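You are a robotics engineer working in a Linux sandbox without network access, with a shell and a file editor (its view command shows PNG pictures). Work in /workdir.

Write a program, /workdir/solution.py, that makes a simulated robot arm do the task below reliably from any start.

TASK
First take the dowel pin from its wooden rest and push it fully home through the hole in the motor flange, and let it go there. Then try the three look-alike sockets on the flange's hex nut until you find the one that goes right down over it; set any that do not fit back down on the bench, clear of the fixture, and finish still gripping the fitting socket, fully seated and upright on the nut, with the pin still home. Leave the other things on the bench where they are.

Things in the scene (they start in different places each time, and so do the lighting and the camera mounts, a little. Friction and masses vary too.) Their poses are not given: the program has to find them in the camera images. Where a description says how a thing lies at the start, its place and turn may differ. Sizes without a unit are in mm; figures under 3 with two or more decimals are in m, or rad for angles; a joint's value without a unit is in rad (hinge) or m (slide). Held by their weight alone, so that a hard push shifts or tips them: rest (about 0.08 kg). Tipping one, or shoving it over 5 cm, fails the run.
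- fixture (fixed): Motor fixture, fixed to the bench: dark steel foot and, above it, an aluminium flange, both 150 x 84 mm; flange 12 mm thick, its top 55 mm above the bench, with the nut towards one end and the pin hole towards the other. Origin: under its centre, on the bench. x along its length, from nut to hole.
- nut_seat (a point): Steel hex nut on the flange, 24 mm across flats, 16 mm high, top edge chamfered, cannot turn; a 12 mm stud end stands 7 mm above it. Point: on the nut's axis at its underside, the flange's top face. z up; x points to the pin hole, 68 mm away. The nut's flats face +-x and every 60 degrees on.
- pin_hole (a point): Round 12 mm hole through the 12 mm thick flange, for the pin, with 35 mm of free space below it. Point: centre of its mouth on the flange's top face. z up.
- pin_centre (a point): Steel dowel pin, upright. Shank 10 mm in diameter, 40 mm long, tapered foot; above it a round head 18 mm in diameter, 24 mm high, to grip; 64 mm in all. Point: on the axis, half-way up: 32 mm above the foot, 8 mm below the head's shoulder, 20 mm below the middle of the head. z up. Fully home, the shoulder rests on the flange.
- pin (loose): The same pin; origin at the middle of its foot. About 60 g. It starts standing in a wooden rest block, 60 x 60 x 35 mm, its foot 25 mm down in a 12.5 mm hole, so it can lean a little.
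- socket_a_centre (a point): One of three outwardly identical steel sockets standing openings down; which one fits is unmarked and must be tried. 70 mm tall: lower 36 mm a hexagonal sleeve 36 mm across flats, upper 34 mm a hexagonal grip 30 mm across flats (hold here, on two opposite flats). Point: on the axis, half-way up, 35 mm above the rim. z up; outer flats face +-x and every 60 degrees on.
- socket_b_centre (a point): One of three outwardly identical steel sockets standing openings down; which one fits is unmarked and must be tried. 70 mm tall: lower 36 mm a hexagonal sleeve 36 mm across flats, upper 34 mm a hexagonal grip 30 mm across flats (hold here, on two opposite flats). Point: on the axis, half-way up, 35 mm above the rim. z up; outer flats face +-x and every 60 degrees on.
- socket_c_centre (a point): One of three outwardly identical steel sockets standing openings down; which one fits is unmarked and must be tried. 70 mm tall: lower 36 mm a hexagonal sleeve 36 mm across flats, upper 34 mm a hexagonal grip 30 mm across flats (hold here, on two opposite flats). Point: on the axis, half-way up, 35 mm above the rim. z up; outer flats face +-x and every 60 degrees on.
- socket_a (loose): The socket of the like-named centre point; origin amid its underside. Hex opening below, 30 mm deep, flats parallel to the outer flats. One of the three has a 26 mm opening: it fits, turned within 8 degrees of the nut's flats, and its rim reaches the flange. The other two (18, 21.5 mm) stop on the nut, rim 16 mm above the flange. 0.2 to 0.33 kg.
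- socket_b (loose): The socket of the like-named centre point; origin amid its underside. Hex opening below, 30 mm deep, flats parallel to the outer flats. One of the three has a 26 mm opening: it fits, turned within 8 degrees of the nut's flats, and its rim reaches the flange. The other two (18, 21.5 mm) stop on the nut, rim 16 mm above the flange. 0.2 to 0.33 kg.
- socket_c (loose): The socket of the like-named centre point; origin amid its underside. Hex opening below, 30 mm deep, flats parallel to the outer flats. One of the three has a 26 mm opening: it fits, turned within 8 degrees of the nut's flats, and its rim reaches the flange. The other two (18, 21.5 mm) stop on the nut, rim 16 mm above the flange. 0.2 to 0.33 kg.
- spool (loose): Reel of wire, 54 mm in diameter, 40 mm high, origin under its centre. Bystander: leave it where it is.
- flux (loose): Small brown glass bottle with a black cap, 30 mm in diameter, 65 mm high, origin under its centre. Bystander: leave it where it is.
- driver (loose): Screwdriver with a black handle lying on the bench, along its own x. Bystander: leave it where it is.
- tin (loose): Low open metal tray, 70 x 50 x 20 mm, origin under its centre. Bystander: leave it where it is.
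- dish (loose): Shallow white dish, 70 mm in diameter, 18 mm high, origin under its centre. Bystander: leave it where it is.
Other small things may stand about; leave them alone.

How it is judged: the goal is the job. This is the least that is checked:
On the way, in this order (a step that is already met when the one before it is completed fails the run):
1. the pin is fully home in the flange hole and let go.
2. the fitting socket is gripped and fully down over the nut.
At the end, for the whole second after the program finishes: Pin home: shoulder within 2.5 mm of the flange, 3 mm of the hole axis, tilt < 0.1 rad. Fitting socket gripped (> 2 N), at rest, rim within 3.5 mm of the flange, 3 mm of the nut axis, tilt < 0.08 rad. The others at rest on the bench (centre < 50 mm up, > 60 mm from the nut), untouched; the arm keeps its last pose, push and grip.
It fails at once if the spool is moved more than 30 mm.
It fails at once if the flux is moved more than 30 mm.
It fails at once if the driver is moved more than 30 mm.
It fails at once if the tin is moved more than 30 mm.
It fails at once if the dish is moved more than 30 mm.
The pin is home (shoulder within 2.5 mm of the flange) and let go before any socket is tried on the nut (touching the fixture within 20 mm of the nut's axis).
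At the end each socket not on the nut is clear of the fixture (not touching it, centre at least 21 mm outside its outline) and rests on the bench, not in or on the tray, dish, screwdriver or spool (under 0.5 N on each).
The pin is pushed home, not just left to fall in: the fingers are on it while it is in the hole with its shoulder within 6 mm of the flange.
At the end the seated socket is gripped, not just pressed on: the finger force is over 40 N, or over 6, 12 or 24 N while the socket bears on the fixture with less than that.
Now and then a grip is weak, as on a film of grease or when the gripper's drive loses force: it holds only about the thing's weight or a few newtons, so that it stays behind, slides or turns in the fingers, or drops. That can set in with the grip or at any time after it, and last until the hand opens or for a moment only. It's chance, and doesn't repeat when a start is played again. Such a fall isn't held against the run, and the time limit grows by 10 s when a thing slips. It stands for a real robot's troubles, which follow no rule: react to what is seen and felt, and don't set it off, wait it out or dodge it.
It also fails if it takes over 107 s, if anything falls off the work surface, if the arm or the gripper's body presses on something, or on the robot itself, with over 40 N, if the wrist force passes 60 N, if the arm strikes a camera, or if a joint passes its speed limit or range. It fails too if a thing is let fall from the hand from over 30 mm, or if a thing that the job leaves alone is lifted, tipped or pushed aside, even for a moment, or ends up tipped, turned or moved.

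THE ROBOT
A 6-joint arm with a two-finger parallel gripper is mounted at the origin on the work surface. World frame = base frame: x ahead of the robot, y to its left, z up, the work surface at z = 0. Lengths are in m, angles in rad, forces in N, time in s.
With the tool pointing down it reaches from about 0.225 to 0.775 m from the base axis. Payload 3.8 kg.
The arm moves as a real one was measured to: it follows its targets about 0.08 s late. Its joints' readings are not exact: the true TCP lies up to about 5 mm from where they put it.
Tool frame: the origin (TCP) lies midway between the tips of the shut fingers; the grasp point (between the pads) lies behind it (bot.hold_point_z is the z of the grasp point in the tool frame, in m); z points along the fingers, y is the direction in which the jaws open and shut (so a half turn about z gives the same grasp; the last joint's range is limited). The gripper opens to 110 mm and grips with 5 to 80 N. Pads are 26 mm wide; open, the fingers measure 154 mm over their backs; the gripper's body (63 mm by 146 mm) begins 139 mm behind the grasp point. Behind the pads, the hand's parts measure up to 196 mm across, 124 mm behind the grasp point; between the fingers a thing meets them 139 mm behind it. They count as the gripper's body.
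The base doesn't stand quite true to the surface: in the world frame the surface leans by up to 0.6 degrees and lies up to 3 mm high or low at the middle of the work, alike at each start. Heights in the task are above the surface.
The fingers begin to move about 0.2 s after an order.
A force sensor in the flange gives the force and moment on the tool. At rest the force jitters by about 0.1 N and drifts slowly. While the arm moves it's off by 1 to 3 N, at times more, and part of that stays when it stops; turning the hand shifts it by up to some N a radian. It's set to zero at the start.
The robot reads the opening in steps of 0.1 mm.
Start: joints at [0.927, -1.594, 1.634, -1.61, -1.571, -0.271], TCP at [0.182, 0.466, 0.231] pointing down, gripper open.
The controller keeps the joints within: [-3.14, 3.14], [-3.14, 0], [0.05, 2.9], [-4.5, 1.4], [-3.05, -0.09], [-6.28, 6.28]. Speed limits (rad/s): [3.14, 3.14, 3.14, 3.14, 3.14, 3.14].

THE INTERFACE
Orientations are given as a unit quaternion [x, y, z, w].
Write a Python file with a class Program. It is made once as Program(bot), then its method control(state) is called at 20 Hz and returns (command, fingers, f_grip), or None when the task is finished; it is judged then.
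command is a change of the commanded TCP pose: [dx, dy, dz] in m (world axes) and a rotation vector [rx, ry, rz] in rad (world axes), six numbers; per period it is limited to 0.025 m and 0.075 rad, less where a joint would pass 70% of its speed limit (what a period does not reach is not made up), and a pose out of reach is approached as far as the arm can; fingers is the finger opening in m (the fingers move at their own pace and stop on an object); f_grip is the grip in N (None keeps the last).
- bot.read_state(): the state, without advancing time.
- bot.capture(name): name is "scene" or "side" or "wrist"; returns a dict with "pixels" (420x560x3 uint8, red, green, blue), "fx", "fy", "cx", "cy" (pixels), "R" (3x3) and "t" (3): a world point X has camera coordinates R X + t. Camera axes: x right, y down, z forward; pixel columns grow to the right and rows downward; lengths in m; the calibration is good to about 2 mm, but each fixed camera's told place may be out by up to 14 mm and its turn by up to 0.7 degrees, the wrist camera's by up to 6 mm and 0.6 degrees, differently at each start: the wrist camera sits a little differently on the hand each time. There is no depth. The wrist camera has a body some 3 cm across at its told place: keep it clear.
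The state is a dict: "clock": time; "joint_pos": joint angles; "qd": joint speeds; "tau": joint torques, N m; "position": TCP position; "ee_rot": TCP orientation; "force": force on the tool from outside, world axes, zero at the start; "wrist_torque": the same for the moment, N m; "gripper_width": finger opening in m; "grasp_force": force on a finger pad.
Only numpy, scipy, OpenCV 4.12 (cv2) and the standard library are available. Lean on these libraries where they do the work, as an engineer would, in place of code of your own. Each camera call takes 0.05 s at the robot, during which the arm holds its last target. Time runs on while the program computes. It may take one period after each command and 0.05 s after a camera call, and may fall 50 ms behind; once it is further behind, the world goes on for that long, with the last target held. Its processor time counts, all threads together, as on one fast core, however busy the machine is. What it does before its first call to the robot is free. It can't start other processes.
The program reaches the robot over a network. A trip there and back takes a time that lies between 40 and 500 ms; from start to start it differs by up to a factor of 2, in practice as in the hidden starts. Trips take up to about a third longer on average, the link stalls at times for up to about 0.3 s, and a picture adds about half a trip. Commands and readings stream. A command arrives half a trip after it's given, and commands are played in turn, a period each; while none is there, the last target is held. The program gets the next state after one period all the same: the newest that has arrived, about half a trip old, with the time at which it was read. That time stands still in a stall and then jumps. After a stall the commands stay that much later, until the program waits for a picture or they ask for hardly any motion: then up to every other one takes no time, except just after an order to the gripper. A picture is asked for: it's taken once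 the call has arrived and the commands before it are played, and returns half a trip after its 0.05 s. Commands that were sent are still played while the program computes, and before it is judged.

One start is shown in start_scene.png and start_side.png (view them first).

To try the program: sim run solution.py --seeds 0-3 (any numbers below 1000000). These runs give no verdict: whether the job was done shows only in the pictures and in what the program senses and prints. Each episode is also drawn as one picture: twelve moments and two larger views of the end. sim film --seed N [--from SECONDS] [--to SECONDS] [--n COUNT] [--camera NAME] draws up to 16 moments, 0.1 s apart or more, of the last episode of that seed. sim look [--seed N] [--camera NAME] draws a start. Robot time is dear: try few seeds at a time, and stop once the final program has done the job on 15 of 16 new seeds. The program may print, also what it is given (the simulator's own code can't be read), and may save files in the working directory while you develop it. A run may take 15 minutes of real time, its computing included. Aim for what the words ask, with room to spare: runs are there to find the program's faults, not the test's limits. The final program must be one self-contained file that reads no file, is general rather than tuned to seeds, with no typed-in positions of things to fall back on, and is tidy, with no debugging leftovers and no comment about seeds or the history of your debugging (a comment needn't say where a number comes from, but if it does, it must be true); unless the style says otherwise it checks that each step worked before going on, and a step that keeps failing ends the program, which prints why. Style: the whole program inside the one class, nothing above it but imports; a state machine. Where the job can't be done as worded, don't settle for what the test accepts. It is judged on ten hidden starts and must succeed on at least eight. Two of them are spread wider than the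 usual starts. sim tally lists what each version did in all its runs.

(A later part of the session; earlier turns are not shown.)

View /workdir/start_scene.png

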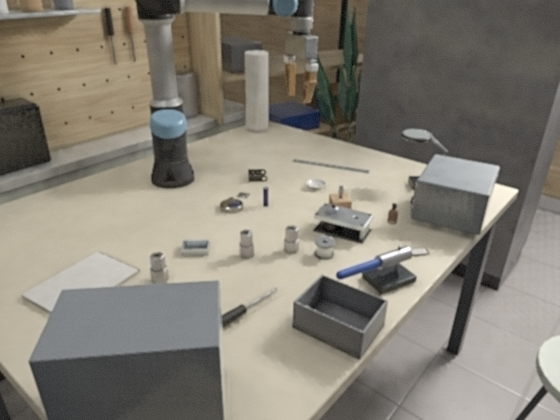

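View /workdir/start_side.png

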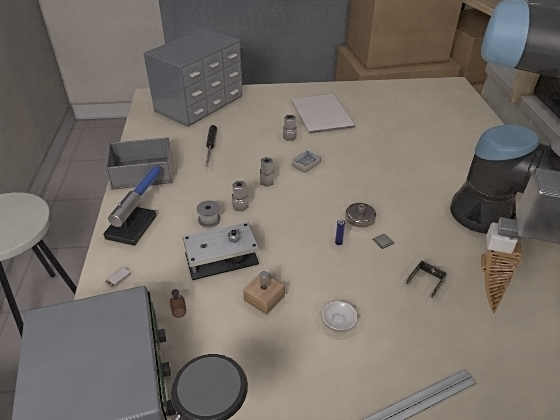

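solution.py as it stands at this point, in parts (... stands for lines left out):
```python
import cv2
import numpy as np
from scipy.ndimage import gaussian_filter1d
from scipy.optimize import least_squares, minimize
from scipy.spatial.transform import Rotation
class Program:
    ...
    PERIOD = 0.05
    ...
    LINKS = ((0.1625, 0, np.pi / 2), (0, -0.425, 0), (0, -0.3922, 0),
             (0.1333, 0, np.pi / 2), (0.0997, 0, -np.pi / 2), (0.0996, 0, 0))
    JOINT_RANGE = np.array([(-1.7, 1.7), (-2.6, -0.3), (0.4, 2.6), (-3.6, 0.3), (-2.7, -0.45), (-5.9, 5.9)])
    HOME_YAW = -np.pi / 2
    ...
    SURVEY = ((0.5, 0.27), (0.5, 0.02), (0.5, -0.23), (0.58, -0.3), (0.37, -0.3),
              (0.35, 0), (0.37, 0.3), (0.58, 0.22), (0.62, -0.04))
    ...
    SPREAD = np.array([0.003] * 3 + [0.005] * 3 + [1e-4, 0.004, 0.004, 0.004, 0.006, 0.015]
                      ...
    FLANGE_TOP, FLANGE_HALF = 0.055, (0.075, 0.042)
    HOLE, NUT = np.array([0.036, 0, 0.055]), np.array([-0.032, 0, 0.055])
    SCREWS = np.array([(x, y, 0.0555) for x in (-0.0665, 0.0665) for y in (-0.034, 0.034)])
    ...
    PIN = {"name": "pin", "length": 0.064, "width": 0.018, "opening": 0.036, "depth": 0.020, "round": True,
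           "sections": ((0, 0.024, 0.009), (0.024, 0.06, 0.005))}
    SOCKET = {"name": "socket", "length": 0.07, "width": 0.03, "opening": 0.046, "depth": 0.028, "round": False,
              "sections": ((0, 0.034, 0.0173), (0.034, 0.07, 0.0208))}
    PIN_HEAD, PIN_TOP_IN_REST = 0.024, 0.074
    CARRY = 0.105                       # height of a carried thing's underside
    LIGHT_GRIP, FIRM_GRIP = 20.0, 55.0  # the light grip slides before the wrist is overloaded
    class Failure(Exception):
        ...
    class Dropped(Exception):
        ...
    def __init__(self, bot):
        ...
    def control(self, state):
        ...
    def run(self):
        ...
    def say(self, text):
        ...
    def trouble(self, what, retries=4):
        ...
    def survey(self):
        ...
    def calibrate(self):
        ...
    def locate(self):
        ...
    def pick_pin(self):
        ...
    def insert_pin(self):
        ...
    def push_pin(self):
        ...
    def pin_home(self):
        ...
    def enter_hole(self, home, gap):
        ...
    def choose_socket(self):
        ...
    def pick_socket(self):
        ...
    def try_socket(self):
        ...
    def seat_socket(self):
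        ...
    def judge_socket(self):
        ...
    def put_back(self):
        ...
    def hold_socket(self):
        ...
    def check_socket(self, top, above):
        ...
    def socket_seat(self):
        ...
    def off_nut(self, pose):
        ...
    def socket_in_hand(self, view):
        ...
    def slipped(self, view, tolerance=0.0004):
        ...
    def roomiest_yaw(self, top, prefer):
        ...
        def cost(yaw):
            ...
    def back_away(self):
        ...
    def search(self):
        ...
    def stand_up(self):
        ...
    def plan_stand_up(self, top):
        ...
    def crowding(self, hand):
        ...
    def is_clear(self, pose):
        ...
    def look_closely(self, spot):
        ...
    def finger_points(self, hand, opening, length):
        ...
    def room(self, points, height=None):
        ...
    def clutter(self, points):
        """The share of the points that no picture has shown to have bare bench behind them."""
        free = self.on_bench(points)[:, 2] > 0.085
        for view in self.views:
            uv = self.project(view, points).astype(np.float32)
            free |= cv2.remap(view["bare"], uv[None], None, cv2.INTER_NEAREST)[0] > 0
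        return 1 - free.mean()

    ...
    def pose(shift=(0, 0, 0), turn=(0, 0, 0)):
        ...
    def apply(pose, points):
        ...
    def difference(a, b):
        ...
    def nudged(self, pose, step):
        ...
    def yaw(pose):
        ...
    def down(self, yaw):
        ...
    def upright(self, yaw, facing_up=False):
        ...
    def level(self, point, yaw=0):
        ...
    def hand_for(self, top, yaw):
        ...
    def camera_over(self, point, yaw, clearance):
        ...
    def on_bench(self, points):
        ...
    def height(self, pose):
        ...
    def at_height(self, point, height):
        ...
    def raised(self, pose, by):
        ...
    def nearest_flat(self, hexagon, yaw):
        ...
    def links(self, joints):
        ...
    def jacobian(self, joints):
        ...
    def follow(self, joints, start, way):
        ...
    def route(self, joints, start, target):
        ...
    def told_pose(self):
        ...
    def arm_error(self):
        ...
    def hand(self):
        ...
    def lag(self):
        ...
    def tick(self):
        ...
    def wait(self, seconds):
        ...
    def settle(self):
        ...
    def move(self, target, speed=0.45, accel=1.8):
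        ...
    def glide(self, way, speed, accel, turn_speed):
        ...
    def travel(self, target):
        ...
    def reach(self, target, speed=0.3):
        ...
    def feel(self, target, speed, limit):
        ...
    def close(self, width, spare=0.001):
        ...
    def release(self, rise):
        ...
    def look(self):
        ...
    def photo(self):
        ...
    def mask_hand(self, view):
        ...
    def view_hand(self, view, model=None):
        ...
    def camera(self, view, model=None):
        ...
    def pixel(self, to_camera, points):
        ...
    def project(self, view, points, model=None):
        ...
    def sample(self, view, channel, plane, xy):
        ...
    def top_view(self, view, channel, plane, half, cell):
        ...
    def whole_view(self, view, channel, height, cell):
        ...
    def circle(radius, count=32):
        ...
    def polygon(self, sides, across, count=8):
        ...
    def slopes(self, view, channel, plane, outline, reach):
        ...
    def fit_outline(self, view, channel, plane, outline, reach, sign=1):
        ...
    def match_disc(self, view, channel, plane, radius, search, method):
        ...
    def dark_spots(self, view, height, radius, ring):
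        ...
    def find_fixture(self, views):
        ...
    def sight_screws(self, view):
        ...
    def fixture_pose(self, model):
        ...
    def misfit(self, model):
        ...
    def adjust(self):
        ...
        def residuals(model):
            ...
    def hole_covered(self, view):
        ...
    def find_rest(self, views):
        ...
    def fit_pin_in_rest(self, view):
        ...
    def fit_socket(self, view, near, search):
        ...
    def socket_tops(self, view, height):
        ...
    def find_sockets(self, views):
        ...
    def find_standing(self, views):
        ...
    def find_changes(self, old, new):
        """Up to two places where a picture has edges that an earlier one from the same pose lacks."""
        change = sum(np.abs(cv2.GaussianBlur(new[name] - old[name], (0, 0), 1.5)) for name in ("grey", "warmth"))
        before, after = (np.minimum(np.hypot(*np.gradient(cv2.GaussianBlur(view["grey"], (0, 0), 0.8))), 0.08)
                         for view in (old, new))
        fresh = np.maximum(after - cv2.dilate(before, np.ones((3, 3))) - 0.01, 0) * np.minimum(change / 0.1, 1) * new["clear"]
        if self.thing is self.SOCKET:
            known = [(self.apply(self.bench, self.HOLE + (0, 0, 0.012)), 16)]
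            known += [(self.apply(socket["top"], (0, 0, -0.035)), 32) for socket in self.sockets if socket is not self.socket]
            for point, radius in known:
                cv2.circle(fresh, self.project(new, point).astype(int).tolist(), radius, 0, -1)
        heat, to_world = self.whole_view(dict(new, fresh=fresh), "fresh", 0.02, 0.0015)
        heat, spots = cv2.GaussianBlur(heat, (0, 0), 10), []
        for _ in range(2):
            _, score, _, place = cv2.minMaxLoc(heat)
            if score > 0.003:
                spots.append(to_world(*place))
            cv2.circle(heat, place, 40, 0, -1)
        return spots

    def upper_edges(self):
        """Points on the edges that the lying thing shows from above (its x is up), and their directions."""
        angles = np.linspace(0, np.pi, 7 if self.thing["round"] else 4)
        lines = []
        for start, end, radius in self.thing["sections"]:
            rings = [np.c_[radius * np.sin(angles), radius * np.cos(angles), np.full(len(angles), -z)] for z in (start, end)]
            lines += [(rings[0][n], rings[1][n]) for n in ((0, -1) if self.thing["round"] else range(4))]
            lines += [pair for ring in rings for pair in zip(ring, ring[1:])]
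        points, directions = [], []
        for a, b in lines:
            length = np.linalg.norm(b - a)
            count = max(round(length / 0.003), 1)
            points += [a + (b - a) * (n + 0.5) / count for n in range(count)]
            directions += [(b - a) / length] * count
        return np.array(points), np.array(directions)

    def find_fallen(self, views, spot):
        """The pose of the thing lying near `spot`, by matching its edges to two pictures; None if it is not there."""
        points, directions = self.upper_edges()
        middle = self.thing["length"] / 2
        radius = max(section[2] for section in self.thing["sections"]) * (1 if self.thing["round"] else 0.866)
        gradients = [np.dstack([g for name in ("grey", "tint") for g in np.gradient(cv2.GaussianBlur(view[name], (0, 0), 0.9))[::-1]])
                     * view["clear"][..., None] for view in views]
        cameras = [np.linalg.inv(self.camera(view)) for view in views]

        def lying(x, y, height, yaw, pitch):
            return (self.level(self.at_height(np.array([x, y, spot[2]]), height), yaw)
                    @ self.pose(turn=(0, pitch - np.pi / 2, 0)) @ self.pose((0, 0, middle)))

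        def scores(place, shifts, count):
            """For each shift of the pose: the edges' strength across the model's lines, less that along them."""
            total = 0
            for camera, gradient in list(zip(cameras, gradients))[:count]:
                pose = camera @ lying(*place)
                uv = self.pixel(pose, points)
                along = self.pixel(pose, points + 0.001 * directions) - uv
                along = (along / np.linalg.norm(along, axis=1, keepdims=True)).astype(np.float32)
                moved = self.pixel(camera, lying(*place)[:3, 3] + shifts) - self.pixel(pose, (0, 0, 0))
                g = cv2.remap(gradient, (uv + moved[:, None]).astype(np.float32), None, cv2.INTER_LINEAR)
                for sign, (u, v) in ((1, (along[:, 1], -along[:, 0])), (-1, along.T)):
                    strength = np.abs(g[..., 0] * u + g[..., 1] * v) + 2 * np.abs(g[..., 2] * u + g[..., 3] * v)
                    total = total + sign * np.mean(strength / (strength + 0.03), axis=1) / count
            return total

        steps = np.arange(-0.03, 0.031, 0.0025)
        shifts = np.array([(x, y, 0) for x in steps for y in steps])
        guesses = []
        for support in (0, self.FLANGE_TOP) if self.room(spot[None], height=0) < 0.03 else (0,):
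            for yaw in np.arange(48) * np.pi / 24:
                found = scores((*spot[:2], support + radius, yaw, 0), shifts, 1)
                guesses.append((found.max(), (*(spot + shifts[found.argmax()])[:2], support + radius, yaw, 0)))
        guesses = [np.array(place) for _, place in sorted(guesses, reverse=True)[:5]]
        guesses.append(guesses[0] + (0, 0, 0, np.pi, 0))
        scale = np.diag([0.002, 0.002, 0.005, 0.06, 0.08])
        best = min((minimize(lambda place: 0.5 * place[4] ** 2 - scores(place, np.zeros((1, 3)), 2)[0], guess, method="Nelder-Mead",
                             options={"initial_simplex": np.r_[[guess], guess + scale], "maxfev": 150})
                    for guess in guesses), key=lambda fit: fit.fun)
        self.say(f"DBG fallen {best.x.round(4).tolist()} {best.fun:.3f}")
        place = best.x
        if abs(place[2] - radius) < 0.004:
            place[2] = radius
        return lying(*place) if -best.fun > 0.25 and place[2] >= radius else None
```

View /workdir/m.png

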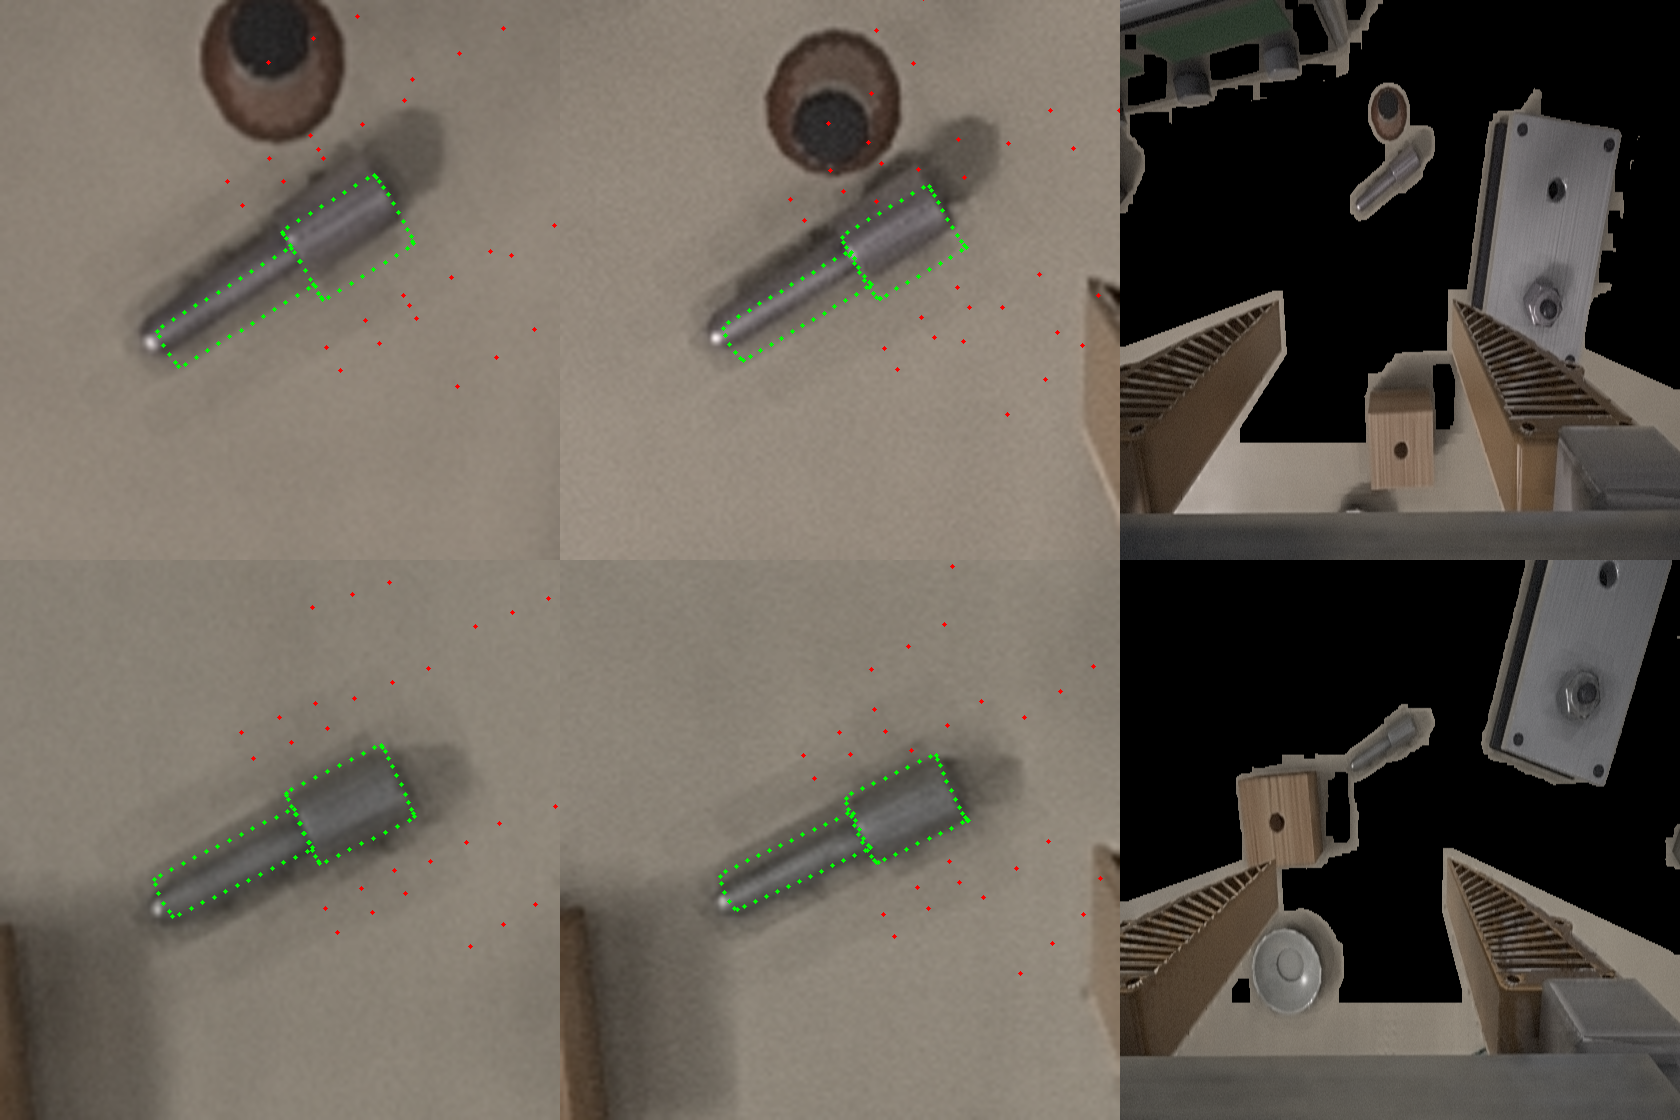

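```bash
cd /workdir; python3 - <<'E'
s=open('solution.py').read()
a=s.index("    def upper_edges(self)"); 
s=s[:a]+'''    def upper_edges(self):
        """Points on the edges that the lying thing shows from above (its x is up), the edges'
        directions, and for those of its outline the way out; zero for the others."""
        angles = np.linspace(0, np.pi, 7 if self.thing["round"] else 4)
        rings = [np.c_[radius * np.sin(angles), radius * np.cos(angles), np.full(len(angles), -z)]
                 for start, end, radius in self.thing["sections"] for z in (start, end)]
        lines = []
        for near, far in (rings[:2], rings[2:]):
            lines += [(near[0], far[0], (0, 1, 0)), (near[-1], far[-1], (0, -1, 0))]
            lines += [] if self.thing["round"] else [(near[n], far[n], (0, 0, 0)) for n in (1, 2)]
        for ring, out in ((rings[0], 1), (max(rings[1:3], key=lambda ring: ring[0, 1]), 0), (rings[3], -1)):
            lines += [(a, b, (0, 0, out)) for a, b in zip(ring, ring[1:])]
        edges = []
        for a, b, out in lines:
            length = np.linalg.norm(b - a)
            count = max(round(length / 0.003), 1)
            edges += [(a + (b - a) * (n + 0.5) / count, (b - a) / length, out) for n in range(count)]
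        return np.transpose(edges, (1, 0, 2))

    def find_fallen(self, views, spot):
        """The pose of the thing lying near `spot`, by matching its edges to two pictures; None if it is not there."""
        points, directions, outwards = self.upper_edges()
        radius = max(section[2] for section in self.thing["sections"]) * (1 if self.thing["round"] else 0.866)
        gradients = [np.dstack([g for name in ("grey", "tint") for g in np.gradient(cv2.GaussianBlur(view[name], (0, 0), 0.9))[::-1]])
                     * view["clear"][..., None] for view in views]
        cameras = [np.linalg.inv(self.camera(view)) for view in views]

        def lying(x, y, height, yaw, pitch):
            return (self.level(self.at_height(np.array([x, y, spot[2]]), height), yaw)
                    @ self.pose(turn=(0, pitch - np.pi / 2, 0)) @ self.pose((0, 0, self.thing["length"] / 2)))

        def scores(place, shifts, count):
            """For each shift of the pose: how the first `count` pictures change across the model's
            edges (outside the outline the bench is brighter and warmer) rather than along them."""
            total, pose = 0, lying(*place)
            for camera, gradient in zip(cameras[:count], gradients):
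                uv, ahead, outside = self.pixel(camera @ pose, points + 0.001 * np.array([0 * points, directions, outwards]))
                along = ((ahead - uv) / np.linalg.norm(ahead - uv, axis=1, keepdims=True)).astype(np.float32)
                across = along[:, ::-1] * np.float32((1, -1))
                side = np.sign(np.sum((outside - uv) * across, axis=1))
                moved = self.pixel(camera, pose[:3, 3] + shifts) - self.pixel(camera, pose[:3, 3])
                g = cv2.remap(gradient, (uv + moved[:, None]).astype(np.float32), None, cv2.INTER_LINEAR)
                grey, tint = (g[..., n] * across[:, 0] + g[..., n + 1] * across[:, 1] for n in (0, 2))
                edge = np.where(side == 0, np.abs(grey), np.maximum(side * grey, 0) + 3 * side * tint)
                noise = np.abs(g[..., 0] * along[:, 0] + g[..., 1] * along[:, 1])
                total = total + np.mean(edge / (np.abs(edge) + 0.04) - noise / (noise + 0.04), axis=1) / count
            return total

        steps = np.arange(-0.036, 0.037, 0.003)
        shifts = np.array([(x, y, 0) for x in steps for y in steps])
        guesses = []
        for support in (0, self.FLANGE_TOP) if self.room(spot[None], height=0) < 0.03 else (0,):
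            for yaw in np.arange(48) * np.pi / 24:
                found = scores((*spot[:2], support + radius, yaw, 0), shifts, 1)
                guesses.append((found.max(), (*(spot + shifts[found.argmax()])[:2], support + radius, yaw, 0)))
        guesses = [np.array(place) for _, place in sorted(guesses, reverse=True)[:4]]
        guesses.append(guesses[0] + (0, 0, 0, np.pi, 0))
        scale = np.diag([0.002, 0.002, 0.005, 0.06, 0.08])
        fits = [minimize(lambda place: 0.5 * place[4] ** 2 - scores(place, np.zeros((1, 3)), 2)[0], guess, method="Nelder-Mead",
                         options={"initial_simplex": np.r_[[guess], guess + scale], "maxfev": 150}) for guess in guesses]
        best = min(fits, key=lambda fit: fit.fun)
        self.say(f"DBG fallen {best.x.round(4).tolist()} {[(round(f.x[3], 2), round(f.fun, 3)) for f in fits]}")
        if best.fun > -0.2 or best.x[2] < radius - 0.006:
            return None
        for support in (0, self.FLANGE_TOP):
            if abs(best.x[2] - support - radius) <= 0.006:
                best.x[2] = support + radius
        return lying(*best.x)
'''
s=s.replace("heat, spots = cv2.GaussianBlur(heat, (0, 0), 10), []","heat, spots = cv2.GaussianBlur(heat, (0, 0), 14), []").replace("if score > 0.003:","if score > 0.002:")
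s=s.replace("""        \"\"\"The share of the points that no picture has shown to have bare bench behind them.\"\"\"
        free = self.on_bench(points)[:, 2] > 0.085
""","""        \"\"\"The share of the points, other than over the flange, that no picture shows bare bench behind.\"\"\"
        local = self.on_bench(points)
        free = (local[:, 2] > 0.085) | np.all(np.abs(local[:, :2]) < np.add(self.FLANGE_HALF, 0.005), axis=1)
""")
open('solution.py','w').write(s)
E
cd dev; python3 t5.py | sed 's/np.float64//g'
```

View /workdir/m.png

```text
12295636 [array([ 0.5405, -0.2544]), array([ 0.4207, -0.0487]), array([ 0.454 , -0.3217])] [0.64  0.279 0.029] 0.09881552699999996
  [array([0.4825, 0.    , 0.0179]), array([0.481, 0.06 , 0.018])] True
  [array([0.484 , 0.0315, 0.018 ]), array([ 0.4795, -0.0285,  0.0178])] True
  standing None 0.04265066299999987
  34.9 s  DBG fallen [0.4815, 0.0042, 0.0195, 4.6314, 0.009] [((1.32), (-0.142)), ((4.47), (-0.154)), ((4.63), (-0.177)), ((4.63), (-0.18)), ((4.54), (-0.155))]
  t 0.394632565
3048561 [array([ 0.6133, -0.267 ]), array([ 0.4226, -0.0262]), array([ 0.4395, -0.2639])] [0.565 0.24  0.029] 0.10690646199999998
  [array([0.55  , 0.078 , 0.0183])] True
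  [array([0.547 , 0.027 , 0.0181]), array([0.568 , 0.246 , 0.0191])] True
  standing [-0.055  -0.0333  0.1248] 0.05195570999999988
  35.9 s  DBG fallen [0.5627, 0.0575, 0.0741, 2.9869, -0.0206] [((2.99), (-0.077)), ((6.1), (-0.068)), ((2.76), (-0.073)), ((4.45), (-0.049)), ((6.02), (-0.065))]
  t 0.5464803799999998
10210824 [array([ 0.5963, -0.1478]), array([ 0.4086, -0.1197]), array([ 0.4354, -0.3396])] [0.499  0.228  0.0287] 0.09636516399999984
  [array([0.685 , 0.243 , 0.0189]), array([0.6505, 0.2925, 0.0189])] False
  [array([0.6835, 0.2385, 0.0188]), array([0.718 , 0.189 , 0.0188])] False
  25.1 s  DBG fallen [0.6832, 0.2507, 0.0115, 2.1984, -0.018] [((2.2), (-0.287)), ((2.13), (-0.282)), ((1.95), (-0.243)), ((5.39), (-0.279)), ((5.37), (-0.243))]
  t 0.2589785789999999
  clear False
[[-0.4753  0.8094 -0.3448  0.6914]
 [ 0.6534  0.5872  0.4778  0.2394]
 [ 0.5892  0.0018 -0.808   0.0081]
 [ 0.      0.      0.      1.    ]] 
 [[-0.405   0.7071  0.5797  0.6765]
 [ 0.4072  0.7071 -0.5781  0.1148]
 [-0.8186  0.002  -0.5743  0.0596]
 [ 0.      0.      0.      1.    ]] 1.4583333333333337 2.594692985261818 0.0617615680000001
9782205 [array([ 0.4601, -0.1289]), array([ 0.5434, -0.1825]), array([ 0.5621, -0.3559])] [0.487  0.258  0.0289] 0.1010237479999998
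  [array([0.5365, 0.1725, 0.0187]), array([0.502 , 0.222 , 0.0188])] False
  [array([0.5365, 0.165 , 0.0186]), array([0.502 , 0.2145, 0.0188])] False
  23.1 s  DBG fallen [0.5331, 0.1773, 0.0072, 2.065, -0.0769] [((2.07), (-0.34)), ((2.07), (-0.337)), ((2.08), (-0.33)), ((2.02), (-0.318)), ((5.24), (-0.246))]
  t 0.26848110599999986
  clear True
[[ 0.29   -0.8803 -0.3754  0.5398]
 [-0.5342 -0.4743  0.6997  0.1648]
 [-0.794  -0.0024 -0.6079  0.0092]
 [ 0.      0.      0.      1.    ]] 
 [[ 0.525  -0.7071  0.4737  0.6243]
 [-0.5279 -0.7071 -0.4705  0.0079]
 [ 0.6677 -0.0031 -0.7444  0.0592]
 [ 0.      0.      0.      1.    ]] 0.0 2.0096094294719165 0.09583643400000019
```

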